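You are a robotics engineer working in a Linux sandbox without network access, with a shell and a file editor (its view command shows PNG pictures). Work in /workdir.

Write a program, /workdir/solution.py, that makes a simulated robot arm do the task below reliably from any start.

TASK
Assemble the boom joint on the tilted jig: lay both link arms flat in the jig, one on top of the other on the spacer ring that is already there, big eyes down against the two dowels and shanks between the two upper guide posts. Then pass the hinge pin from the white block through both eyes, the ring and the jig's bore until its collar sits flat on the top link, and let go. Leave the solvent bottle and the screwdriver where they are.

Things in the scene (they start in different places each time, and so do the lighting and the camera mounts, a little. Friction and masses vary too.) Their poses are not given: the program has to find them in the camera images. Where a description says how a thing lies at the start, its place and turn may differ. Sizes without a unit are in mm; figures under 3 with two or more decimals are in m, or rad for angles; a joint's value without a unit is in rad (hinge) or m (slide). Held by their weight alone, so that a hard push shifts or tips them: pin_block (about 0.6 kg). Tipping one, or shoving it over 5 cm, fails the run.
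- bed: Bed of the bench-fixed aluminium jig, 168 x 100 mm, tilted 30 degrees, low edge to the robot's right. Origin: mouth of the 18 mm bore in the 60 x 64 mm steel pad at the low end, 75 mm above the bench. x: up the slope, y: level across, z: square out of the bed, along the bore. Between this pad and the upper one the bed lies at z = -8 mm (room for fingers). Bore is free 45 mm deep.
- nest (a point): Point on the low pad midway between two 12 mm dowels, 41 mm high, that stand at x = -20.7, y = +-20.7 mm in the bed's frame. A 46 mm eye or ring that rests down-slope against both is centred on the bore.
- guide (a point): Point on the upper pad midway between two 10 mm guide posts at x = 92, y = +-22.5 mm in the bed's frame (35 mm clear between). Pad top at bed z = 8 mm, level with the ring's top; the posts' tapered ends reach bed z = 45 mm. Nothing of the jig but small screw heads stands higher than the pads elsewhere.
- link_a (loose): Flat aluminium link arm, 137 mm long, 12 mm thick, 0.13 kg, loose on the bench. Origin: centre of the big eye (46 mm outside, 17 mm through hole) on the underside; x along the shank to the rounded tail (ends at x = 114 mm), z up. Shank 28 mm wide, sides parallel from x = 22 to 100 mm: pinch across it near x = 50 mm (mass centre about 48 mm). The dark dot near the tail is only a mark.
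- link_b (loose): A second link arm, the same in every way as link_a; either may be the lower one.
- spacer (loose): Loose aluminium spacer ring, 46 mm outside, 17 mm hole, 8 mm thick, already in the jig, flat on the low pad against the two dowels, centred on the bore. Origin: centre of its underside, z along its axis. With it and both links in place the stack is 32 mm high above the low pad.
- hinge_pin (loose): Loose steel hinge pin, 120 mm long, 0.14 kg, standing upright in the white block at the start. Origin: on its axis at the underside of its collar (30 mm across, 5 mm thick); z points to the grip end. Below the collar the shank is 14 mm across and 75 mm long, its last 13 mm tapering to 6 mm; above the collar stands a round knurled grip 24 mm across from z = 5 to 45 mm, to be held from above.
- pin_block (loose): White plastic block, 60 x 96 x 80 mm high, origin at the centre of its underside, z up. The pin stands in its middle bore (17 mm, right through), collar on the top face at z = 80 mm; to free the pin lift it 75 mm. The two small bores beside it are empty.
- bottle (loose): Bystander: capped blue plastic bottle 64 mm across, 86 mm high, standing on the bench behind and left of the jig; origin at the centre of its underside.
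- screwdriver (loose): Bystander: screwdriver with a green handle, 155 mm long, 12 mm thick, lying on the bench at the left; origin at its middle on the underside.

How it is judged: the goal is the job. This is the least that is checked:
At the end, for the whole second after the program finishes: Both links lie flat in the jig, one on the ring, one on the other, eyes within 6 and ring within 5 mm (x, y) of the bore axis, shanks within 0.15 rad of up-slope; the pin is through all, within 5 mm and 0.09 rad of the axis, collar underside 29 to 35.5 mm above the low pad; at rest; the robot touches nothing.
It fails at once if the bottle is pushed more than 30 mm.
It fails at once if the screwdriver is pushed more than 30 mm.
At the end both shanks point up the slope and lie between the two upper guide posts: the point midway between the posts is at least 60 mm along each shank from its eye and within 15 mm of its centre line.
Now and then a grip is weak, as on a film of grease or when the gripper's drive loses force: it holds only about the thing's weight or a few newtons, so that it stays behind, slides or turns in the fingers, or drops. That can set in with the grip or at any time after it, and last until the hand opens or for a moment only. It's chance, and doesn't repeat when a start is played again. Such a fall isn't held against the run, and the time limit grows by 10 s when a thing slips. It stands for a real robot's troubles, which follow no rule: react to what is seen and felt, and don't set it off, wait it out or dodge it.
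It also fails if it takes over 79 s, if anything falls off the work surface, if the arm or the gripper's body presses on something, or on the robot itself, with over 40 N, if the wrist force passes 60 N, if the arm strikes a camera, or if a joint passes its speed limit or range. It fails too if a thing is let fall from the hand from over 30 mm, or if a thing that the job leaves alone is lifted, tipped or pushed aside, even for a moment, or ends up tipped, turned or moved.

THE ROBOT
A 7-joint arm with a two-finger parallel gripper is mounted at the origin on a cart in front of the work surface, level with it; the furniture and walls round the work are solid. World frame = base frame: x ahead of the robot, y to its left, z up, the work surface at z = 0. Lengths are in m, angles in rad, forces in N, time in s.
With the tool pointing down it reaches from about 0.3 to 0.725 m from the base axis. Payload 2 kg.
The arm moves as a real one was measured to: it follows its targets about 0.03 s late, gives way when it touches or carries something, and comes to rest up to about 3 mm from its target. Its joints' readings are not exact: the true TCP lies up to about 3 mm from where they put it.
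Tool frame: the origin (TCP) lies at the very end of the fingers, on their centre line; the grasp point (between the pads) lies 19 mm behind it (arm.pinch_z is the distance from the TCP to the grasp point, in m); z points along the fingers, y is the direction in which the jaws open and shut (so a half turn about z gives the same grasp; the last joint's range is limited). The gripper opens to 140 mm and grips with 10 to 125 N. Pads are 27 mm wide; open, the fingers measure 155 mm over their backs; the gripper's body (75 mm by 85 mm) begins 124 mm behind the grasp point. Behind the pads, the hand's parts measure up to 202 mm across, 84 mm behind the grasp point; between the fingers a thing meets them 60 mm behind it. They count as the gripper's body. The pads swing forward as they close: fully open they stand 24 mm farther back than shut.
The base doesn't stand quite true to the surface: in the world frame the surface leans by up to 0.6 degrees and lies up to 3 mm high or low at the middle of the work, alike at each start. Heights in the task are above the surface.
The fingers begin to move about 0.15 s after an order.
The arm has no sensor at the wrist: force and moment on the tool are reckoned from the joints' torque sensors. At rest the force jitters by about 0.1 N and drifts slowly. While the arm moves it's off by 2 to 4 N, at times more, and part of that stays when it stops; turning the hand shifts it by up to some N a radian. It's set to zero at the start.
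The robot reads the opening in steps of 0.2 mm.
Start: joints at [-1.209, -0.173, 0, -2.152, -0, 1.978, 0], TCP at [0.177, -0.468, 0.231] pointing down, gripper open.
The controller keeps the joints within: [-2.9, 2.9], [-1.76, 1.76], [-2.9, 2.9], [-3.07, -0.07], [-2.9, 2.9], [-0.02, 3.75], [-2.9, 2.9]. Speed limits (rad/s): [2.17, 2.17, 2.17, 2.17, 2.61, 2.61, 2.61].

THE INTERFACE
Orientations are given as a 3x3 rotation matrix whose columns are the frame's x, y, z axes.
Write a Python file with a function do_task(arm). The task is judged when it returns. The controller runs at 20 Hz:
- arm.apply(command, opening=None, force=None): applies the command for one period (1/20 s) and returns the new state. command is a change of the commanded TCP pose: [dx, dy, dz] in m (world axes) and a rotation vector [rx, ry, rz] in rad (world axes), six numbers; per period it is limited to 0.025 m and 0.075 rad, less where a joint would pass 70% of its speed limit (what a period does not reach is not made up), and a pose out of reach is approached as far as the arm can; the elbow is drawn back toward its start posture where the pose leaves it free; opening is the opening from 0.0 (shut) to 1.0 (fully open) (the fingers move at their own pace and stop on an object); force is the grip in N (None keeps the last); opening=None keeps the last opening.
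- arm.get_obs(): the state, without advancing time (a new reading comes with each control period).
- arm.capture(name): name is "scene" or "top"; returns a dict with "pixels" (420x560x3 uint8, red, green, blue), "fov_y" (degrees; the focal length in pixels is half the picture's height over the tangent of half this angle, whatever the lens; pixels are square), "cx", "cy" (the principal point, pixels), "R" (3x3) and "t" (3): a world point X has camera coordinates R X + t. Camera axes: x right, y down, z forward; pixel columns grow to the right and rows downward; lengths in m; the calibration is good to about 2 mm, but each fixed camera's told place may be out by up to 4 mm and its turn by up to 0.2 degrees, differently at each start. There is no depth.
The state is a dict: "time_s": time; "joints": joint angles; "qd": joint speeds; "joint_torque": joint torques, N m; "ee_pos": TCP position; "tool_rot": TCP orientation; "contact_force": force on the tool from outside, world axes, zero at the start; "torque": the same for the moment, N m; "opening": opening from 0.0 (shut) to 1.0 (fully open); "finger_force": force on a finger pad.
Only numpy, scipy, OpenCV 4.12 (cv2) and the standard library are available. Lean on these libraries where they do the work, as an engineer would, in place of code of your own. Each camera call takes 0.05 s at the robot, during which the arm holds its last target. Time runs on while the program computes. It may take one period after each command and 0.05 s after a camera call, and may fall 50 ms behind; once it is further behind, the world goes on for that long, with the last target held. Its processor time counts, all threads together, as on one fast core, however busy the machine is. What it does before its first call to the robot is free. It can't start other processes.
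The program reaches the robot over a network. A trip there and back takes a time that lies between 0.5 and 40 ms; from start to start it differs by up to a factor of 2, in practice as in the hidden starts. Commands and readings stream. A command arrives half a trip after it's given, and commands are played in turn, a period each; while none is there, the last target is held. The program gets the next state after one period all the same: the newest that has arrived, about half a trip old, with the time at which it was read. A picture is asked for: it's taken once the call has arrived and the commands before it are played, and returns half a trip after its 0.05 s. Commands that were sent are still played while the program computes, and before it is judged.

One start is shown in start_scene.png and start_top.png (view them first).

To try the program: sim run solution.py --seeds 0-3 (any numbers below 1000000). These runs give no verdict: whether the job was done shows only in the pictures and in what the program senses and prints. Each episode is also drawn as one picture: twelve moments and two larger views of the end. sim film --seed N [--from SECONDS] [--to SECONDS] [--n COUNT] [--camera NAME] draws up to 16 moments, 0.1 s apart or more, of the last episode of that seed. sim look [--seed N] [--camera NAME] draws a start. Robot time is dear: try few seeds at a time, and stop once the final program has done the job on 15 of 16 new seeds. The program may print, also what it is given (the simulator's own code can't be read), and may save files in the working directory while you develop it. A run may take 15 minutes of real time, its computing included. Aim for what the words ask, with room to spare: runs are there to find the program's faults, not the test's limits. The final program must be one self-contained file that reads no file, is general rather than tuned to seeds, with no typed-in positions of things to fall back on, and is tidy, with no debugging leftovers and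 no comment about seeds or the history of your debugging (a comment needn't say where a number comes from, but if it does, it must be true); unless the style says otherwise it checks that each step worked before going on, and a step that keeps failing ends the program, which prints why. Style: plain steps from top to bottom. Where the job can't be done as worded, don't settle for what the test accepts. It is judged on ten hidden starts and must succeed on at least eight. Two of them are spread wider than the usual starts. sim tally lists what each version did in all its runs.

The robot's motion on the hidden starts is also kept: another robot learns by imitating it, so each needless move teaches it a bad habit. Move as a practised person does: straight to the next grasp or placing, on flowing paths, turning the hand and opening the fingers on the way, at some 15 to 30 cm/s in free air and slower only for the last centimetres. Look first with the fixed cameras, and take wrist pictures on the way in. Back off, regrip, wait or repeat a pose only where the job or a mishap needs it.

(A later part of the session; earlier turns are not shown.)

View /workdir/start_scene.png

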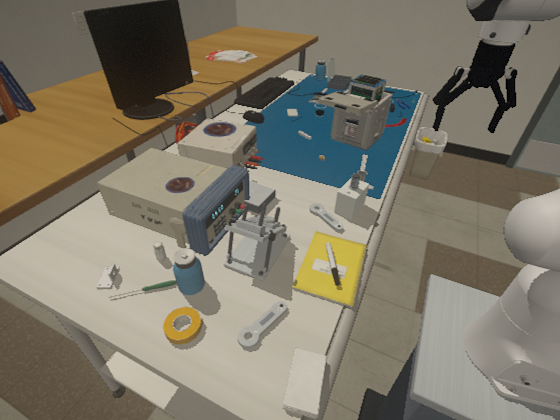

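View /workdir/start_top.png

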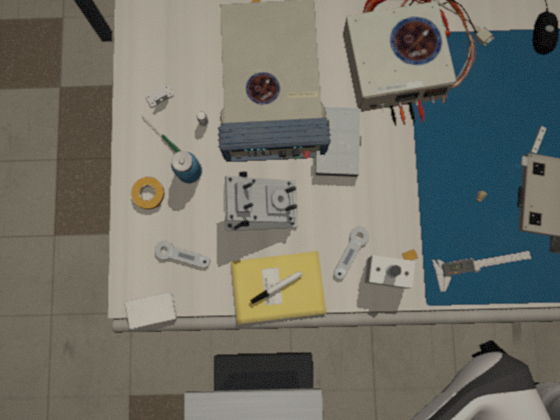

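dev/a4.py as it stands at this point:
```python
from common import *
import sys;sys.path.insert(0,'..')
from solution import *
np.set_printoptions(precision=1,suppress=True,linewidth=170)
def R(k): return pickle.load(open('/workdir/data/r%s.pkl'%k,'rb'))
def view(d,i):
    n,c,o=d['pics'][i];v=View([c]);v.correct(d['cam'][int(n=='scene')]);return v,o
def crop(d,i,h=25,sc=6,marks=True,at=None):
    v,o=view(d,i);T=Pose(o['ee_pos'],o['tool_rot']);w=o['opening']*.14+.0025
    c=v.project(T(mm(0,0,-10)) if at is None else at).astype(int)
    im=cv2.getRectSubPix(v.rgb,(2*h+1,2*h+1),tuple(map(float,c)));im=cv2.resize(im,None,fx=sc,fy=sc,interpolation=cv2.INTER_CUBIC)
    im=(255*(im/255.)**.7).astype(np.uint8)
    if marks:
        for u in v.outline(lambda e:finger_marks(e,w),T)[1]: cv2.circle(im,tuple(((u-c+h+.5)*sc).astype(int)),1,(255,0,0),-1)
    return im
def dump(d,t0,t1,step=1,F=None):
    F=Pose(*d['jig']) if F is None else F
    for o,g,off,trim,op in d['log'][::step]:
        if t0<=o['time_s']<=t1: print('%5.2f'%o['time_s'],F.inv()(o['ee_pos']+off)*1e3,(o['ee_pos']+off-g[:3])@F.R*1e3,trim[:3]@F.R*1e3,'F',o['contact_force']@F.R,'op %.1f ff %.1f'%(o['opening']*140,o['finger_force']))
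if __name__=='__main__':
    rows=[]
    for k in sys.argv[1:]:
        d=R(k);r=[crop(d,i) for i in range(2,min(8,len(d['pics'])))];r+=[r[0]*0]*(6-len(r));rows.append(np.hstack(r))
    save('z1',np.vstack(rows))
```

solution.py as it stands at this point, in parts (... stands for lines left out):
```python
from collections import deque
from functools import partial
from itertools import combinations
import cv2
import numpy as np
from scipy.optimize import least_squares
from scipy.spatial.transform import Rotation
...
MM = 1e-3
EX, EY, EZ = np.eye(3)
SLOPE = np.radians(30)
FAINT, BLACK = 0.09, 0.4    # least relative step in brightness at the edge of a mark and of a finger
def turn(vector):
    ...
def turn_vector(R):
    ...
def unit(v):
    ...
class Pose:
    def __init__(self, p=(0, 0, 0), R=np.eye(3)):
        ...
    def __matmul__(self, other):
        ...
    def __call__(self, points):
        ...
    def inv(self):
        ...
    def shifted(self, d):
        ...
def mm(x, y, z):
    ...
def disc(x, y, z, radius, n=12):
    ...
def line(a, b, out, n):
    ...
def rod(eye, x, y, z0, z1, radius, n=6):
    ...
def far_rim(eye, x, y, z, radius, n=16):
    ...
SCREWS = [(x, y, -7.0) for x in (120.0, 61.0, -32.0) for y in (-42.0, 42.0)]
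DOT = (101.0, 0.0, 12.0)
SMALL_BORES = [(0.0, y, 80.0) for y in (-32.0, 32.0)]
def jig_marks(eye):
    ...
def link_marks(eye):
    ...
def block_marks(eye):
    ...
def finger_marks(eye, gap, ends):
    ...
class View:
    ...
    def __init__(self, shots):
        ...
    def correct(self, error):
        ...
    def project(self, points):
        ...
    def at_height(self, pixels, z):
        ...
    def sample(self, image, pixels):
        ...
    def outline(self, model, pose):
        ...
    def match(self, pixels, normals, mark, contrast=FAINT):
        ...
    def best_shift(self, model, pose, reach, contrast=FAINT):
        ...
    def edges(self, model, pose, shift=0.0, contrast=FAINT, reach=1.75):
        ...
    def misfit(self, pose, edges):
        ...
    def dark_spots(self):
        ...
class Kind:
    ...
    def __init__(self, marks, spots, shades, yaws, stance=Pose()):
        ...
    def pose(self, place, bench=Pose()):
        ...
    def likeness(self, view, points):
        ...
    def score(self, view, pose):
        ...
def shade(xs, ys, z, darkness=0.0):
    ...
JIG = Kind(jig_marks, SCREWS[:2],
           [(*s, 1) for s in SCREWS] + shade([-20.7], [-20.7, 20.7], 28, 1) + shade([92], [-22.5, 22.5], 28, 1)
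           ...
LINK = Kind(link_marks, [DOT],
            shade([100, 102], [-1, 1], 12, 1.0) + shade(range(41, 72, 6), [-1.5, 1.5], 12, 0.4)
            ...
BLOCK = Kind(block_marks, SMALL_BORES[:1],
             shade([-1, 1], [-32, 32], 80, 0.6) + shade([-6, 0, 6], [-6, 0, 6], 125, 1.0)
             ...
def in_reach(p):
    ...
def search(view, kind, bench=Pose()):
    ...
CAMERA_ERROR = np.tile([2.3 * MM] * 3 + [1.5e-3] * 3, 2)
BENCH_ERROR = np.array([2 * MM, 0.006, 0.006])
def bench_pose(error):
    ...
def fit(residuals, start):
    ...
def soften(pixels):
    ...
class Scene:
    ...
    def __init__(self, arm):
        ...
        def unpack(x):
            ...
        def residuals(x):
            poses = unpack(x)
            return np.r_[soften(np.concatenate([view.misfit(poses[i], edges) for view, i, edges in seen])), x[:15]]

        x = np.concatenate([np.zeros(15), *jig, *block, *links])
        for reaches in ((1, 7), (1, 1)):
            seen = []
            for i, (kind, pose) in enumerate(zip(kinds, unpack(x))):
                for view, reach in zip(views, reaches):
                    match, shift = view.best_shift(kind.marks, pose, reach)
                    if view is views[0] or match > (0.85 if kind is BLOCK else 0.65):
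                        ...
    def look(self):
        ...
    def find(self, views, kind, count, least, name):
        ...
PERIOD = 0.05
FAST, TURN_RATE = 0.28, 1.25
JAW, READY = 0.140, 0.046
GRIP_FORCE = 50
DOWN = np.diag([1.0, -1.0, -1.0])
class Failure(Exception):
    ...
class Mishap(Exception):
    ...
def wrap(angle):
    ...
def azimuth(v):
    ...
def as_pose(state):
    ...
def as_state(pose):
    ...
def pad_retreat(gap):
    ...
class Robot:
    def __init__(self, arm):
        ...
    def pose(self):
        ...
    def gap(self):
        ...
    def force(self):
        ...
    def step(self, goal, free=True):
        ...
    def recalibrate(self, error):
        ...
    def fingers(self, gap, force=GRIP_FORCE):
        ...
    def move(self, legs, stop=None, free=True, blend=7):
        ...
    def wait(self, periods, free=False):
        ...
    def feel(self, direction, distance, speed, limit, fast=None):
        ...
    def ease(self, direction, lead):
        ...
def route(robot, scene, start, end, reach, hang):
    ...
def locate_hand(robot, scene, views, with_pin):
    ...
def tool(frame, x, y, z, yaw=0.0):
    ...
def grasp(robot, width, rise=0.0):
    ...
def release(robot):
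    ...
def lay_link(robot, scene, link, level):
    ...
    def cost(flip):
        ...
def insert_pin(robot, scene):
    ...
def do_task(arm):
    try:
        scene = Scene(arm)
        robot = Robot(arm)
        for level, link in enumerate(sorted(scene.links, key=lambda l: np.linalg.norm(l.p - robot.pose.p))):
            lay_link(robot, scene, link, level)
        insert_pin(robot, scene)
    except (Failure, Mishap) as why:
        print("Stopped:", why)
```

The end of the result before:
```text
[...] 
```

```bash
cd /workdir/dev; python3 -c "
from a4 import *
d=R('44619');L=sorted([Pose(*l) for l in d['links']],key=lambda l:l.p[1]);print(L[0].p*1e3,L[0].R[:,0],d['cam']*1e3);dump(d,2.2,4.2,1,L[0]);print();dump(d,13.2,14.4,1,L[1])
d=R('76189');L=sorted([Pose(*l) for l in d['links']],key=lambda l:l.p[1]);print(L[0].p*1e3,L[0].R[:,0],d['cam']*1e3);dump(d,2.6,4.,1,L[0]);dump(d,6.4,9.,2)
"; cd ..; sim film --seed 7 --from 2 --to 8 --n 8
```

```text
[ 553.3 -357.2   -7.5] [ 1.  0. -0.] [[-0.2 -0.8 -3.6  2.2  1.6 -1.3]
 [ 0.2  0.8  1.9 -4.4 -1.8  1.3]]
 2.23 [30.8 -3.  85. ] [-8.4 -1.   8.3] [ 0.4 -1.3  0.2] F [-3.5 -0.8 -0.3] op 46.1 ff 0.0
 2.27 [39.4 -0.9 75.9] [-5.2  0.   9. ] [ 0.5 -1.4  0.2] F [-0.8  1.8  0.1] op 46.1 ff 0.0
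 2.33 [45.8  0.6 66.6] [-1.7  0.9  9.5] [ 0.5 -1.4  0.2] F [-1.2  0.6  0.6] op 46.1 ff 0.0
 2.38 [49.5  1.1 56.8] [0.8 1.2 9.5] [ 0.5 -1.5  0.2] F [ 0.6  3.  -0.6] op 46.1 ff 0.0
 2.42 [50.6  0.7 46.8] [1.6 0.7 8.7] [ 0.4 -1.6  0.2] F [-3.6  2.3 -0.5] op 46.1 ff 0.0
 2.48 [50.  -0.5 37.3] [ 1.  -0.5  7. ] [ 0.2 -1.6  0.2] F [-2.1  2.3 -0.4] op 46.1 ff 0.0
 2.52 [48.9 -2.  28.9] [-0.1 -2.   4.9] [ 0.2 -1.6  0.2] F [-4.7  2.  -0.2] op 46.1 ff 0.0
 2.58 [48.  -3.1 22.1] [-1.  -3.1  2.9] [ 0.2 -1.5  0.2] F [-5.   1.1 -0.2] op 46.1 ff 0.0
 2.62 [47.7 -3.5 17.2] [-1.3 -3.5  1.8] [ 0.3 -1.2  0.2] F [-2.5  2.3 -0.6] op 46.1 ff 0.0
 2.67 [48. -3. 14.] [-1.  -3.   1.8] [ 0.4 -0.9  0.3] F [-2.3  0.8  0.5] op 46.1 ff 0.0
 2.73 [48.7 -2.  11.9] [-0.3 -2.   2.5] [ 0.5 -0.6  0.3] F [0.1 1.8 1.2] op 46.1 ff 0.0
 2.77 [49.2 -1.  10.3] [ 0.2 -1.   3. ] [ 0.5 -0.3  0.3] F [-0.8  2.3  1.4] op 46.1 ff 0.0
 2.83 [49.5 -1.   9.5] [ 0.5 -1.   3.8] [ 0.5 -0.2  0.3] F [-4.   5.3  4.1] op 46.1 ff 1.2
 2.88 [49.6 -1.4 -1.7] [ 0.6 -1.1  3.6] [ 0.4 -0.   0. ] F [-3.5  4.3  9.7] op 46.1 ff 3.8
 2.92 [49.6 -1.3 -1.6] [ 0.6 -1.1  2.5] [ 0.4 -0.   0. ] F [-2.3  3.4  6.6] op 46.1 ff 2.4
 2.98 [49.7 -1.3 -1.5] [ 0.6 -1.1  0.1] [ 0.4 -0.   0. ] F [-1.7  2.8  3.7] op 46.1 ff 1.2
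 3.02 [49.7 -1.9 -1.1] [ 0.7 -1.8 -1.7] [ 0.4 -0.   0. ] F [-2.   1.2  2.4] op 42.0 ff 0.7
 3.08 [49.8 -2.7 -0.2] [ 0.8 -2.6 -1.6] [ 0.4 -0.   0. ] F [-2.2  0.9 -0.7] op 30.0 ff 0.0
 3.12 [50.2 -2.6  1.1] [ 1.1 -2.5 -0.4] [ 0.4 -0.   0. ] F [-1.7  0.9 -1.6] op 25.0 ff 51.8
 3.17 [50.2 -2.   1.6] [ 1.2 -1.9  0.2] [ 0.4 -0.   0. ] F [-1.1  1.1 -2.1] op 25.0 ff 51.8
 3.23 [50.1 -1.5  1.4] [ 1.1 -1.4 -0.6] [ 0.4 -0.   0. ] F [-1.7  1.2 -1.7] op 25.0 ff 51.8
 3.27 [49.9 -1.2  1. ] [ 0.9 -1.1 -3.2] [0.2 0.3 0.1] F [-1.3  1.3 -2.7] op 25.0 ff 51.8
 3.33 [50.  -1.3  1.5] [ 1.  -1.2 -8. ] [0.  0.5 0.1] F [-1.1  1.5 -3.9] op 25.0 ff 51.8
 3.38 [50.2 -1.5  4.2] [  1.2  -1.4 -14. ] [-0.   0.6  0.1] F [-1.8  0.1 -4.6] op 25.0 ff 51.8
 3.42 [50.3 -1.8 10.9] [  1.3  -1.8 -19. ] [-0.1  0.6  0.2] F [-2.   2.  -6.3] op 25.0 ff 51.8
 3.48 [50.4 -2.1 22.3] [  1.4  -2.6 -20.6] [-0.2  0.7  0.2] F [-1.8 -0.4 -4.4] op 25.0 ff 51.8
 3.52 [50.5 -2.  37.7] [  1.5  -4.4 -17.6] [-0.3  0.8  0.2] F [-3.6  1.2 -2.9] op 25.0 ff 51.8
 3.58 [50.  -0.6 54.6] [  1.2  -7.1 -11.1] [-0.3  0.9  0.2] F [-3.5  0.9 -2.1] op 25.0 ff 51.8
 3.62 [49.   3.3 69.5] [ 0.4 -9.9 -4.4] [-0.4  1.1  0.1] F [-0.8 -0.1  0.8] op 25.0 ff 51.8
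 3.67 [47.9 10.5 80.1] [ -0.5 -11.6  -0.3] [-0.4  1.3 -0. ] F [-4.5 -0.3  0.6] op 25.0 ff 51.9
 3.73 [47.2 20.4 85.7] [ -0.8 -11.7  -0.1] [-0.4  1.5 -0.3] F [-4.4 -1.6  0.8] op 25.0 ff 51.9
 3.77 [47.4 31.9 87.7] [ -0.3 -10.6  -3.2] [-0.3  1.6 -0.6] F [-2.5 -1.4 -1.7] op 25.0 ff 51.9
 3.83 [48.1 43.5 88.7] [ 0.7 -9.5 -7.3] [-0.3  1.6 -0.6] F [-2.9  2.1 -1.9] op 25.0 ff 51.9
 3.88 [48.7 54.2 90.9] [  1.6  -9.1 -10.3] [-0.3  1.6 -0.5] F [-2.5  2.3 -3.5] op 25.0 ff 51.9
 3.92 [48.7 64.2 95.3] [  2.   -9.6 -11.1] [-0.4  1.5 -0.3] F [-4.  -1.2 -2.5] op 25.0 ff 51.9
 3.98 [ 48.2  74.  101.8] [  1.8 -10.2  -9.7] [-0.4  1.3 -0. ] F [-2.  -0.5 -2. ] op 25.0 ff 51.9
 4.03 [ 47.4  84.  109.3] [  1.3 -10.7  -7.3] [-0.5  1.2  0.2] F [-4.3  0.9 -1.9] op 25.0 ff 51.9
 4.08 [ 46.5  94.2 116.5] [  0.7 -10.9  -5.2] [-0.6  1.2  0.3] F [-3.6  1.   1.4] op 25.0 ff 51.9
 4.12 [ 45.8 104.7 122.5] [  0.3 -10.8  -4.4] [-0.6  1.2  0.2] F [-4.4 -2.6 -0.6] op 25.0 ff 51.9
 4.17 [ 45.5 115.4 127.2] [  0.3 -10.5  -4.8] [-0.6  1.2  0.2] F [-3.7 -2.1 -0.4] op 25.0 ff 51.8

13.22 [  2.2 -56.5 199. ] [ 3.8  6.5 -4.5] [ 1.   1.4 -0.7] F [-3.6  2.8 -2. ] op 25.0 ff 51.8
13.28 [ -2.6 -62.8 201. ] [ 5.1  7.7 -2.8] [ 1.1  1.4 -0.4] F [-3.9  3.3  0.7] op 25.0 ff 51.8
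13.32 [ -8.2 -69.5 202.6] [ 5.7  8.6 -1.4] [ 1.1  1.4 -0.3] F [-3.2  4.7 -1.7] op 25.0 ff 51.8
13.38 [-14.7 -76.8 203.3] [ 5.4  8.9 -0.9] [ 1.2  1.3 -0.3] F [-2.9  3.7  0.4] op 25.0 ff 51.8
13.43 [-21.5 -84.7 203.1] [ 4.8  8.6 -1.3] [ 1.2  1.3 -0.2] F [-3.8  3.2 -0.4] op 25.0 ff 51.8
13.47 [-28.3 -92.8 202.5] [ 4.3  8.2 -2.2] [ 1.3  1.2 -0.2] F [-2.8  2.3 -1.4] op 25.0 ff 51.8
13.53 [ -34.6 -100.7  201.8] [ 4.2  7.9 -3.1] [ 1.4  1.2 -0.1] F [-4.   3.7 -1.6] op 25.0 ff 51.8
13.57 [ -40.5 -108.4  201.6] [ 4.6  7.8 -3.5] [1.4 1.1 0.1] F [-4.1  2.4 -2.1] op 25.0 ff 51.8
13.62 [ -46.1 -116.   202. ] [ 5.2  8.  -3.4] [1.5 1.1 0.3] F [-3.3  3.4 -0. ] op 25.0 ff 51.8
13.68 [ -51.9 -123.4  202.6] [ 5.8  8.3 -3. ] [1.5 1.  0.4] F [-4.2  1.2 -1.7] op 25.0 ff 51.8
13.72 [ -57.9 -130.9  203.4] [ 6.1  8.5 -2.5] [1.6 1.  0.6] F [-4.2  4.  -2.2] op 25.0 ff 51.8
13.78 [ -64.3 -138.6  203.9] [ 6.   8.6 -1.9] [1.6 1.  0.7] F [-2.1  3.7  0.2] op 25.0 ff 51.8
13.82 [ -70.9 -146.3  204.1] [ 5.2  8.  -0.7] [1.6 1.  0.8] F [-3.6  2.4 -0.3] op 25.0 ff 51.8
13.88 [ -77.4 -153.8  203.5] [3.6 6.3 1.9] [1.7 0.9 0.9] F [-4.9  1.3 -0.8] op 25.0 ff 51.8
13.93 [ -83.1 -160.7  201.2] [1.1 3.5 5.5] [1.7 0.9 0.9] F [-7.3  0.6 -1.7] op 25.9 ff 39.0
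13.97 [ -87.6 -166.   196.3] [-1.9 -0.   8.6] [1.8 0.9 0.9] F [-4.8 -1.5  0. ] op 27.4 ff 10.7
14.03 [ -90.  -169.   188.6] [-4.4 -3.1  9.4] [2.  1.  0.8] F [-6.3 -2.5 -1. ] op 24.4 ff 56.3
14.07 [ -89.8 -168.9  179.1] [-5.3 -4.3  7.6] [2.2 1.1 0.8] F [-6.8 -1.3 -2.9] op 24.4 ff 56.2
14.12 [ -86.6 -166.9  170. ] [-3.7 -4.3  4.8] [2.5 1.3 0.9] F [-6.7  1.4 -4.1] op 24.4 ff 56.2
14.18 [ -81.6 -164.2  162.5] [-0.6 -3.6  2.4] [2.6 1.5 1. ] F [-6.1  2.8 -2.6] op 24.4 ff 56.2
14.22 [ -77.1 -161.3  157.2] [ 2.3 -2.6  1.4] [2.6 1.6 1.1] F [-4.   4.  -2.5] op 24.4 ff 56.2
14.28 [ -74.4 -158.6  154. ] [ 3.9 -1.3  1.2] [2.4 1.8 1.1] F [-2.7  3.4 -0.6] op 24.4 ff 56.2
14.32 [ -73.5 -156.7  152.1] [ 4.  -0.1  1.1] [1.9 1.9 1. ] F [-4.1  1.9 -0.4] op 24.4 ff 56.2
14.38 [ -74.2 -155.7  151. ] [3.1 0.6 0.8] [1.3 1.8 1. ] F [-5.2  2.1 -2.9] op 24.4 ff 56.2
[ 414.2 -236.2    0.7] [ 0.1 -1.   0. ] [[ 0.7  0.2  1.2  0.3 -0.6  0. ]
 [-0.7 -0.1 -0.8  0.2  0.3 -0.2]]
 2.62 [50.   0.1 -0.1] [1.  0.1 3.3] [ 0.2  0.3 -0.7] F [-0.5 -2.7 11.8] op 46.1 ff 5.1
 2.67 [50.   0.1 -1.6] [1.  0.1 3.3] [-0.   0.3 -1. ] F [-0.6 -3.2 12.6] op 46.1 ff 5.4
 2.72 [50.   0.1 -1.5] [1.  0.1 2.1] [-0.   0.3 -1. ] F [-0.1 -2.8 10.4] op 46.1 ff 4.4
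 2.77 [50.   0.2 -1.4] [ 1.   0.2 -0.3] [-0.   0.3 -1. ] F [ 0.4 -2.   6.1] op 46.1 ff 2.2
 2.82 [50.2  0.9 -0.9] [ 1.2  0.9 -1.7] [-0.   0.3 -1. ] F [1.1 0.4 4.4] op 40.1 ff 0.9
 2.87 [50.4  1.1 -0. ] [ 1.3  1.1 -1.5] [-0.   0.3 -1. ] F [ 3.2 -3.2  7.4] op 27.9 ff 4.2
 2.92 [50.6  1.   1. ] [ 1.5  1.  -0.5] [-0.   0.3 -1. ] F [1.2 0.2 2.1] op 25.0 ff 51.9
 2.97 [50.2  0.6  0.9] [ 1.2  0.6 -0.5] [-0.   0.3 -1. ] F [1.  0.3 1.3] op 25.0 ff 51.9
 3.02 [49.8  0.   0.5] [ 0.8  0.  -1.5] [-0.   0.3 -1. ] F [0.4 0.6 1.1] op 25.0 ff 51.9
 3.07 [49.7  0.   0.6] [ 0.7  0.  -3.7] [-0.2  0.3 -0.8] F [ 0.6  0.5 -0.2] op 25.0 ff 51.9
 3.12 [49.8  0.4  1.5] [ 0.7  0.4 -8. ] [-0.3  0.3 -0.7] F [ 0.6 -0.3 -2. ] op 25.0 ff 51.9
 3.17 [49.9  0.7  4.7] [  0.9   0.7 -13.6] [-0.4  0.3 -0.7] F [ 0.9 -0.9 -3.8] op 25.0 ff 51.9
 3.22 [50.4  0.9 11.8] [  1.3   0.9 -18.2] [-0.4  0.2 -0.7] F [ 1.8 -0.7 -4.7] op 25.0 ff 51.9
 3.27 [51.2  1.2 23.8] [  2.2   1.2 -19.7] [-0.5  0.2 -0.7] F [ 2.5 -0.6 -5.1] op 25.0 ff 51.9
 3.32 [51.8  1.5 39.6] [  2.8   1.6 -17.8] [-0.6  0.1 -0.6] F [ 0.  -0.1 -2.1] op 25.0 ff 51.9
 3.37 [51.9  1.6 57.3] [  2.8   1.6 -14.1] [-0.8  0.  -0.6] F [ 0.   0.2 -0.1] op 27.2 ff 12.9
 3.42 [51.1  1.3 74.5] [  2.1   1.3 -11. ] [-0.9 -0.1 -0.6] F [-0.1  0.4  0.1] op 27.4 ff 10.3
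 3.47 [50.1  0.8 89.7] [ 1.   0.8 -9.7] [-1.  -0.1 -0.6] F [0.7 1.3 1.1] op 24.2 ff 44.1
 3.52 [ 49.3   0.2 102.8] [  0.1   0.3 -10.7] [-1.1 -0.2 -0.6] F [ 0.9 -1.8  1.6] op 24.0 ff 55.2
 3.57 [ 49.3   0.  114.9] [  0.    0.1 -12.6] [-1.1 -0.2 -0.7] F [ 1.  -0.4 -1.3] op 24.0 ff 55.2
 3.62 [ 49.8   0.1 127.2] [  0.7   0.1 -13.8] [-1.1 -0.2 -0.7] F [ 2.3 -0.5 -1.7] op 24.0 ff 55.2
 3.67 [ 50.4   0.4 140.2] [  1.7  -0.2 -12.9] [-1.1 -0.2 -0.7] F [ 0.9 -1.6 -0.2] op 24.0 ff 55.2
 3.72 [ 50.2   0.7 153.2] [ 2.8 -1.2 -9.3] [-1.2 -0.2 -0.7] F [ 0.6 -1.7 -0.3] op 24.0 ff 55.2
 3.77 [ 48.6   1.6 164.7] [ 3.4 -2.6 -4.2] [-1.3 -0.2 -0.7] F [1.7 1.2 1.6] op 24.0 ff 55.2
 3.82 [ 45.3   3.4 172.7] [ 3.3 -3.9  0.4] [-1.4 -0.2 -0.7] F [ 1.8 -1.   2.4] op 24.0 ff 55.2
 3.87 [ 41.    6.2 176.3] [ 2.5 -4.7  2.4] [-1.4 -0.1 -0.9] F [ 0.2 -1.8  2.3] op 24.0 ff 55.2
 3.92 [ 36.3   9.9 176.4] [ 1.5 -4.9  1.5] [-1.4 -0.  -1.1] F [-0.6  0.3  1.5] op 24.0 ff 55.2
 3.97 [ 32.1  14.  174.6] [ 1.1 -4.6 -1.4] [-1.3  0.1 -1.2] F [0.1 0.3 1.8] op 24.0 ff 55.2
 6.42 [50.3  0.5 71.5] [-3.7  0.5  3.8] [1.3 0.1 0.5] F [-0.3 -1.5 -1.3] op 24.0 ff 55.2
 6.52 [52.1 -0.1 60.2] [-1.9 -0.1  1.2] [ 1.9 -0.   0.5] F [ 1.3 -0.7 -1.3] op 24.0 ff 55.2
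 6.62 [55.3 -1.3 55.6] [ 1.3 -1.3 -0.2] [2.1 0.1 0.7] F [ 3.3 -1.4 -1.1] op 24.0 ff 55.2
 6.72 [54.4 -0.7 55.3] [ 0.4 -0.7 -0.2] [1.4 0.7 1.1] F [ 0.2 -0.4 -2.5] op 24.0 ff 55.2
 6.95 [52.9  6.9 56.5] [-0.7  1.7  2.1] [1.7 1.  0.8] F [ 0.8 -1.2 -2.8] op 24.0 ff 55.2
 7.05 [53.8  5.7 55.1] [1.  4.6 2.6] [1.9 0.9 0.5] F [ 2.5  0.1 -0.9] op 24.0 ff 55.2
 7.15 [53.8  1.2 52.2] [1.1 1.2 0.2] [1.6 0.4 0.2] F [ 0.8 -1.2  0.2] op 24.0 ff 55.2
 7.25 [52.7 -0.5 50.2] [-0.  -0.5  1.2] [1.2 0.2 0.3] F [ 0.5 -1.3 -0.4] op 24.0 ff 55.2
 7.35 [52.3  0.  47.9] [-0.3  0.   5.4] [1.3 0.3 0.3] F [-0.1 -2.3  0.6] op 24.0 ff 55.2
 7.45 [53.5  1.6 41. ] [0.8 1.6 5.5] [1.3 0.2 0.2] F [ 0.6 -0.9  0.1] op 24.0 ff 55.2
 7.55 [53.8  1.2 32. ] [1.1 1.2 3.5] [ 1.1 -0.1  0.2] F [1.7 0.3 2. ] op 24.0 ff 55.2
 7.65 [53.5  1.1 24.1] [0.8 1.1 2.6] [ 0.9 -0.3  0.2] F [ 2.9 -1.   1.3] op 24.0 ff 55.2
 7.75 [53.2  1.2 18.2] [0.5 1.2 3.7] [ 0.8 -0.5  0.2] F [0.5 0.4 0.8] op 24.0 ff 55.2
 7.85 [53.3  0.9 14.9] [0.7 0.9 4.4] [ 0.7 -0.8  0.2] F [0.9 0.  2.1] op 24.0 ff 55.6
 7.95 [53.4  0.9 14.7] [0.7 0.9 6.2] [ 0.4 -1.2 -0.9] F [2.5 1.9 9.8] op 24.0 ff 56.3
 8.05 [53.3  0.8  9.7] [0.6 0.8 0.7] [ 0.4 -1.2 -0.9] F [2.8 1.7 4.7] op 24.0 ff 55.9
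 8.15 [53.2  0.8  9.8] [2.5 0.8 0.8] [ 0.3 -1.3 -1. ] F [3.5 0.7 2.8] op 24.0 ff 55.7
 8.25 [53.   0.9  9.8] [4.3 0.9 1. ] [ 0.3 -1.3 -1. ] F [4.7 0.7 3.4] op 24.0 ff 55.7
 8.35 [52.6  1.1  9.8] [5.9 1.2 1.1] [ 0.3 -1.3 -1. ] F [6.  1.1 4.1] op 24.0 ff 55.8
 8.45 [51.8  1.7  9.9] [7.2 1.7 1.1] [ 0.3 -1.3 -1. ] F [7.6 3.6 5. ] op 24.0 ff 55.8
 8.55 [51.7  1.6 10. ] [9.  1.7 1.2] [ 0.3 -1.3 -1. ] F [9.4 3.8 4.7] op 24.0 ff 55.8
 8.65 [52.3  1.6  9.9] [1.6 1.6 1.2] [ 0.3 -1.3 -1. ] F [3.3 4.3 3.5] op 24.0 ff 55.9
 8.75 [52.4  1.5  9.8] [1.7 1.5 1.1] [ 0.3 -1.3 -1. ] F [1.8 5.7 3.6] op 24.0 ff 55.9
 8.85 [52.4  1.5  9.7] [1.7 1.6 0.9] [ 0.3 -1.3 -1. ] F [ 1.1  0.  -0.5] op 30.0 ff 0.0
 8.95 [49.9 -2.5  9.3] [-0.8 -2.5  0.6] [ 0.3 -1.3 -1. ] F [-0.2 -1.   1.4] op 45.9 ff 0.0
picture: /workdir/pics/part_0_7.png
```

```bash
cd /workdir; cat > dev/drop.py <<'E'

# dev only: let go of the part at a chosen moment of a chosen carry
_Rec=Rec
class Rec(_Rec):
    def __init__(s,arm):
        super().__init__(arm);s.n=0;s.t=None;s.plan=None;s.off=0
    def apply(s,c,opening=None,force=None):
        if s.plan is None:
            k='%05d'%(abs(s.pics[0][1]['t'][0])*1e9%100000);s.plan=PLAN.get(k) or PLAN['*'](np.random.default_rng(int(k)));print('plan',s.plan)
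        if opening==0: s.n+=1;s.t=0
        if s.t is not None: s.t+=1
        o=s.a.get_obs();jig=_made[0].jig
        dist=np.linalg.norm((o['ee_pos']-jig(mm(*((60,0,55) if s.plan[0]<3 else (0,0,135)))))[:2])
        if s.n==s.plan[0] and s.t>14 and dist<s.plan[1] and not s.off:
            s.off=s.t;opening=o['opening']+.03;print('DROP at %.1f'%o['time_s'],o['ee_pos']*1e3)
        elif s.off>0 and s.t==s.off+6: opening=1e-6;s.off=-1
        o=super().apply(c,opening,force)
        return o
E
python3 - <<'E'
s=open('/workdir/solution.py').read()
s=s.replace('''        print("Stopped:", why)''','''        print("Stopped:", why)
        g=robot.goal.copy();g[2]=max(g[2],.26)
        robot.move([(g,.2),(np.r_[.25,-.4,.3,0,0,-1],.3)]);scene.look()''').replace("(0.85 if kind is BLOCK else 0.65)","(0.85 if kind is not JIG else 0.65)")
open('/workdir/dev/run.py','w').write(s+open('/workdir/dev/rec.py').read()+open('/workdir/dev/drop.py').read()+'''
PLAN={'12664':(1,.2),'86189':(1,.09),'83870':(1,.02),'78005':(2,.06),'04114':(2,.015),'65071':(3,.15),'87097':(3,.12),'44619':(3,.04)}
''')
E
sim run dev/run.py --seeds 0-7 | grep -E "seed|DROP|Stop|fail"|grep -v drawn; cd dev; python3 -c "
from a4 import *
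ims=[]
for k in '12664 86189 83870 78005 04114 65071 87097 44619'.split():
    d=R(k);n=len(d['pics']);ims.append(np.hstack([crop(d,i,80,3,False,np.array([.52,-.08,.05])) for i in (n-2,n-1)]))
save('z1',np.vstack([np.hstack(ims[i:i+2]) for i in range(0,8,2)]))
ims=[]
for k in '07702 12272 13032 76189'.split():
    d=R(k);n=len(d['pics']);ims.append(np.vstack([crop(d,i,35,6,False,Pose(*d['jig'])(mm(20,0,40))) for i in (n-2,n-1)]))
save('z2',np.hstack(ims))
"
```

View /workdir/pics/z1.png

View /workdir/pics/z2.png

```text
seed 0: ran (8.81 s, 0.16 s of it while the program computed)
    DROP at 4.3 [ 558.8 -170.8  133.9]
    Stopped: it slipped out of the fingers
seed 1: ran (10.15 s, 0.16 s of it while the program computed)
    DROP at 5.1 [ 578.9 -156.7  203. ]
    Stopped: it slipped out of the fingers
seed 2: ran (10.29 s, 0.19 s of it while the program computed)
    DROP at 5.5 [574.4  33.9 190.9]
    Stopped: it slipped out of the fingers
seed 3: ran (17.41 s, 0.17 s of it while the program computed)
    DROP at 12.5 [574.4  45.4 206.7]
    Stopped: it slipped out of the fingers
seed 4: ran (19.03 s, 0.17 s of it while the program computed)
    DROP at 14.3 [546.1   2.7 155.1]
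    Stopped: it slipped out of the fingers
seed 5: ran (26.96 s, 0.14 s of it while the program computed)
    DROP at 22.9 [ 492.1 -211.6  228.8]
    Stopped: it slipped out of the fingers
seed 6: ran (24.04 s, 0.12 s of it while the program computed)
    Stopped: it slipped out of the fingers
seed 7: ran (24.38 s, 0.19 s of it while the program computed)
    DROP at 21.0 [ 603.9 -121.9  217.6]
```

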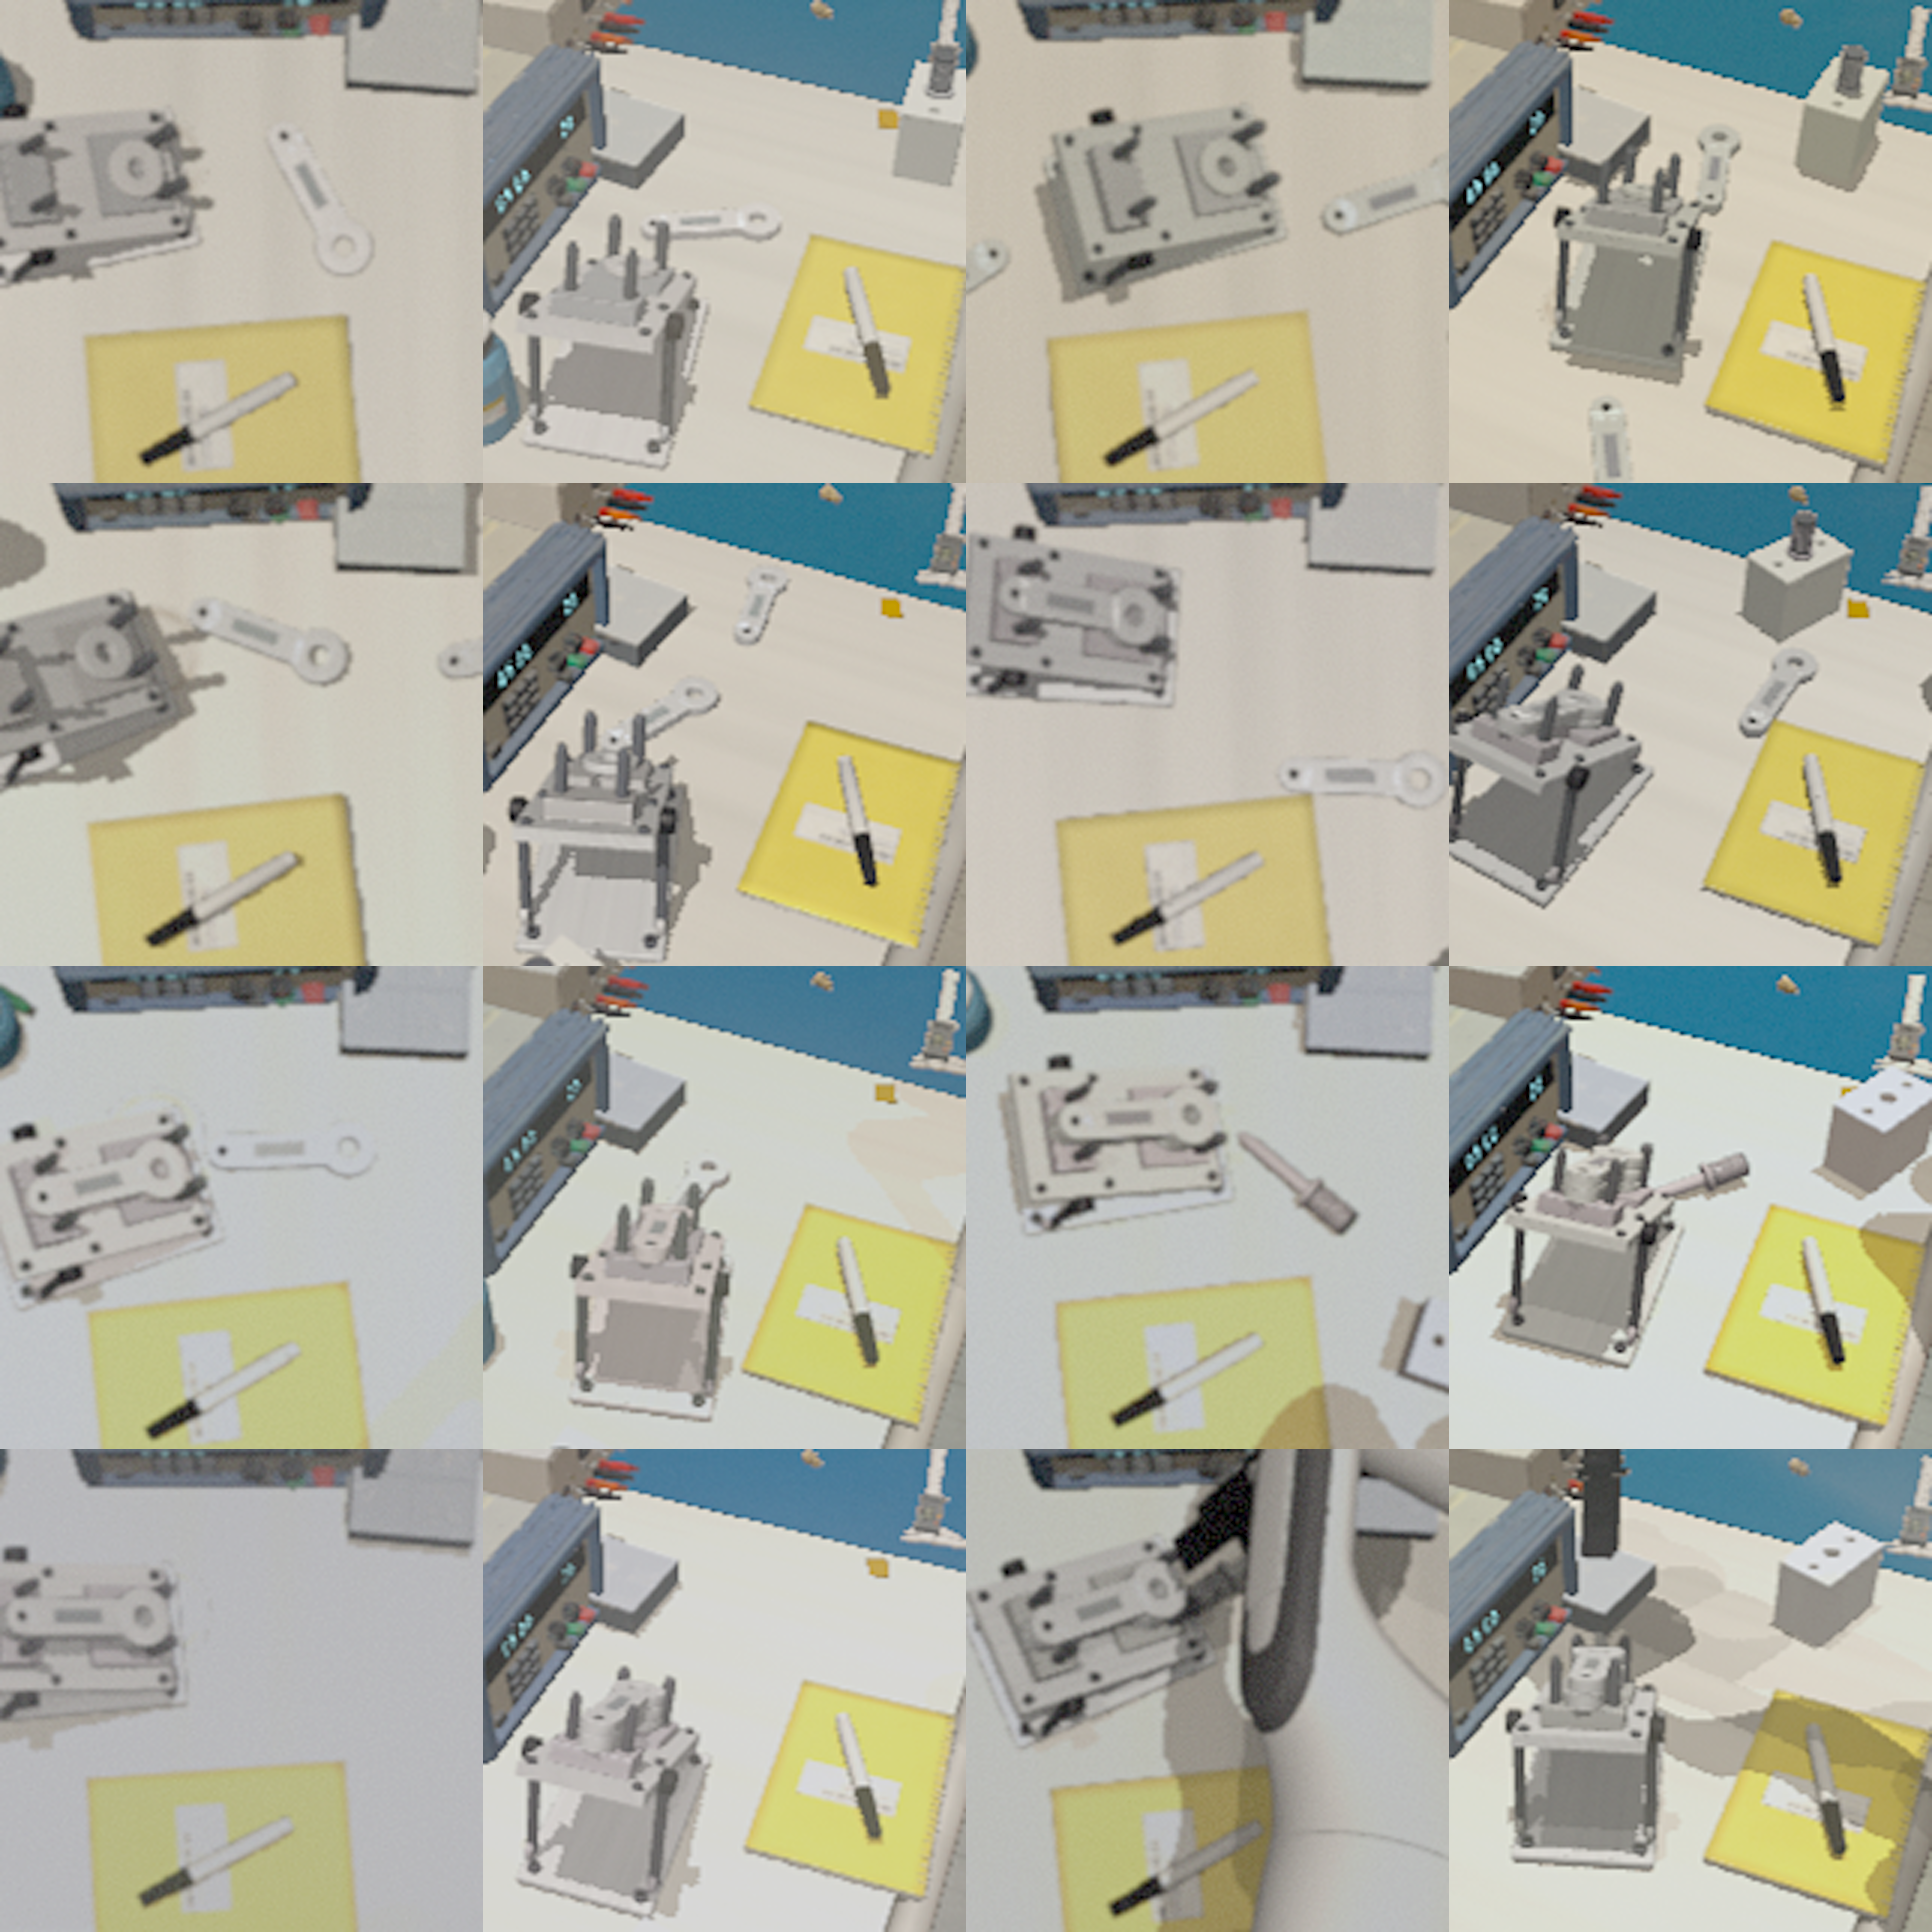

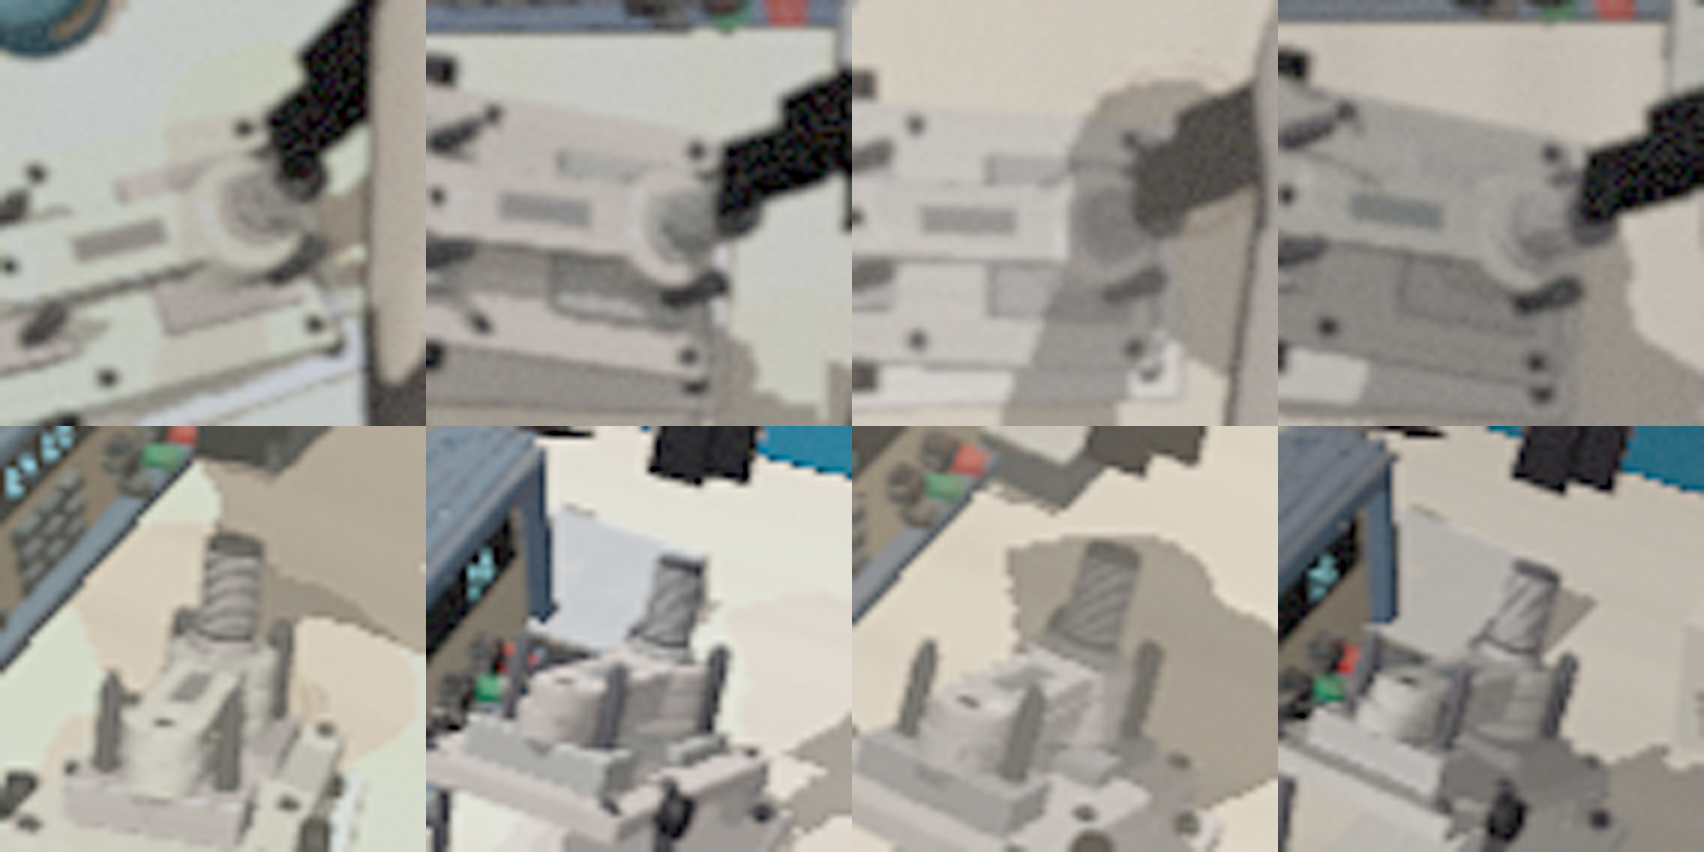

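```bash
cd /workdir/dev; python3 -c "
from a4 import *
d=R('87097');dump(d,19,20.9,2,Pose());print()
d=R('44619');dump(d,20.8,24.4,3)
"; cd ..; sim film --seed 6 --from 19.5 --to 22 --n 8; sim film --seed 7 --from 20.8 --to 24 --n 8
```

```text
19.06 [454.7 232.9  92.6] [ 1.2 -0.4 -1.6] [ 0.6  0.8 -0.2] F [-5.3 -1.3 -1. ] op 21.6 ff 49.7
19.16 [454.5 233.1  93.7] [ 1.  -0.3 -6.5] [0.2 1.  0. ] F [-3.9  0.  -2.7] op 23.1 ff 16.3
19.26 [455.  233.1 101.8] [ 1.5 -0.3 -9.3] [-0.   1.   0.1] F [-5.2 -1.  -2.7] op 23.3 ff 11.0
19.36 [455.3 233.3 116.9] [ 1.9 -0.2 -6.9] [-0.3  1.1  0.2] F [-5.6 -1.5  0. ] op 23.1 ff 6.8
19.46 [454.7 233.2 132.7] [ 1.3 -0.4 -8.6] [-0.5  1.1  0.2] F [-6.1 -2.6 -1.4] op 4.3 ff 0.0
19.56 [454.2 233.5 146.5] [ 0.8 -0.1  3.2] [-0.8  1.2  0.3] F [-4.9 -1.7  2.4] op 0.0 ff 0.0
19.66 [452.8 233.2 148.4] [-0.6 -0.4 -4.9] [-1.   1.2 -0.3] F [-4.5 -2.1 -1.2] op 0.0 ff 0.0
19.76 [454.4 233.3 155.7] [  1.   -0.3 -15.6] [-0.9  1.3 -0.3] F [-4.8 -1.5 -1.8] op 0.0 ff 0.0
19.86 [456.  233.8 179.5] [  2.6   0.3 -11.9] [-1.1  1.3 -0.3] F [-4.8 -0.5  0.6] op 0.0 ff 0.0
19.96 [453.9 233.6 205.1] [ 0.5  0.  -6.2] [-1.4  1.3 -0.3] F [-5.6 -0.7  1.8] op 0.0 ff 0.0
20.06 [452.7 233.4 223.5] [-0.6 -0.1 -7.8] [-1.4  1.3 -0.3] F [-5.6  1.1 -1.6] op 0.0 ff 0.0
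20.16 [453.7 232.9 240.2] [ 1.5  2.9 -8.9] [-1.3  1.3 -0.3] F [-4.4  0.4  1.1] op 0.0 ff 0.0
20.26 [451.9 225.8 256.3] [ 4.5 10.9 -3.1] [-1.4  1.3 -0.3] F [-5.5  3.3  1.4] op 0.0 ff 0.0
20.36 [444.8 203.8 264.8] [ 5.7 14.9  2. ] [-1.5  1.2 -0.6] F [-4.9  0.8  1.3] op 0.0 ff 0.0
20.46 [434.4 171.8 265. ] [ 4.5 11.4  0.4] [-1.6  1.2 -0.9] F [-6.7 -0.8  0.8] op 0.0 ff 0.0
20.56 [423.8 142.8 265.1] [ 3.1 10.9 -1.3] [-1.7  1.3 -0.9] F [-5.1 -2.9  3.2] op 0.0 ff 0.0
20.66 [415.5 116.3 267.4] [ 3.9 12.9 -0.8] [-1.6  1.3 -0.9] F [-4.5  0.7 -0. ] op 0.0 ff 0.0
20.76 [406.1  87.7 269.2] [ 3.7 12.8 -0.8] [-1.6  1.3 -0.9] F [-3.5 -0.2  0.6] op 0.0 ff 0.0
20.86 [397.2  58.5 270.8] [ 3.9 12.2 -1. ] [-1.6  1.2 -0.9] F [-5.4 -1.8  0.4] op 0.0 ff 0.0

20.93 [-15.9  34.9 174. ] [-5.9 11.7  1. ] [ 1.  -0.9  0.6] F [-0.3  2.8 -1.2] op 21.5 ff 49.7
21.07 [ -3.7   4.7 160.7] [-2.8  2.6  3.6] [ 1.2 -1.   1.1] F [ 1.3  0.6 -0. ] op 21.5 ff 49.8
21.23 [ -2.1  -2.5 145.8] [-2.1 -2.5  5. ] [ 1.6 -0.6  1.1] F [-1.   2.4 -1.1] op 25.7 ff 3.3
21.38 [ -0.2  -0.4 135.8] [-0.2 -0.4  1.6] [ 2.1 -0.1  1. ] F [ 0.3  2.6 -1.7] op 25.7 ff 1.2
21.68 [ -0.7  -0.3 135.1] [-0.2  0.1  1.7] [1.7 0.1 0.7] F [ 0.6  1.8 -1.2] op 21.1 ff 49.2
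21.82 [ -0.2  -1.  133.8] [-0.2 -1.   2.8] [ 1.6  0.  -0. ] F [0.9 1.1 3.6] op 21.1 ff 49.5
21.98 [  0.2  -0.3 133.2] [ 0.2 -0.3  8.2] [ 1.6  0.5 -1.4] F [ 1.   1.2 12.7] op 21.1 ff 50.7
22.12 [  0.7   0.2 133.2] [0.7 0.2 1.4] [ 1.6  0.5 -1.4] F [0.2 1.9 7.7] op 21.1 ff 50.4
22.27 [  0.    0.1 133.6] [0.  0.1 1.7] [ 1.6  0.5 -1.4] F [1.3 2.  5.5] op 21.1 ff 49.8
22.43 [  0.6   0.5 130.8] [ 0.6  0.5 -1. ] [ 1.6  0.5 -1.4] F [1.3 1.4 0.9] op 45.5 ff 0.0
22.57 [  0.9   0.2 130.3] [ 0.9  0.2 -0.1] [ 1.4  0.4 -1. ] F [1.8 1.6 0.8] op 46.1 ff 0.0
22.73 [  0.1  -0.  126.3] [ 0.1 -0.   6.4] [ 1.1  0.3 -0.8] F [-0.2  1.1  2.4] op 46.1 ff 0.0
22.88 [ -0.2  -0.4 112.6] [-0.2 -0.4 -1.5] [ 1.1  0.4 -0.9] F [1.  2.1 0.1] op 46.1 ff 0.0
picture: /workdir/pics/part_1_6.png
picture: /workdir/pics/part_2_7.png
```

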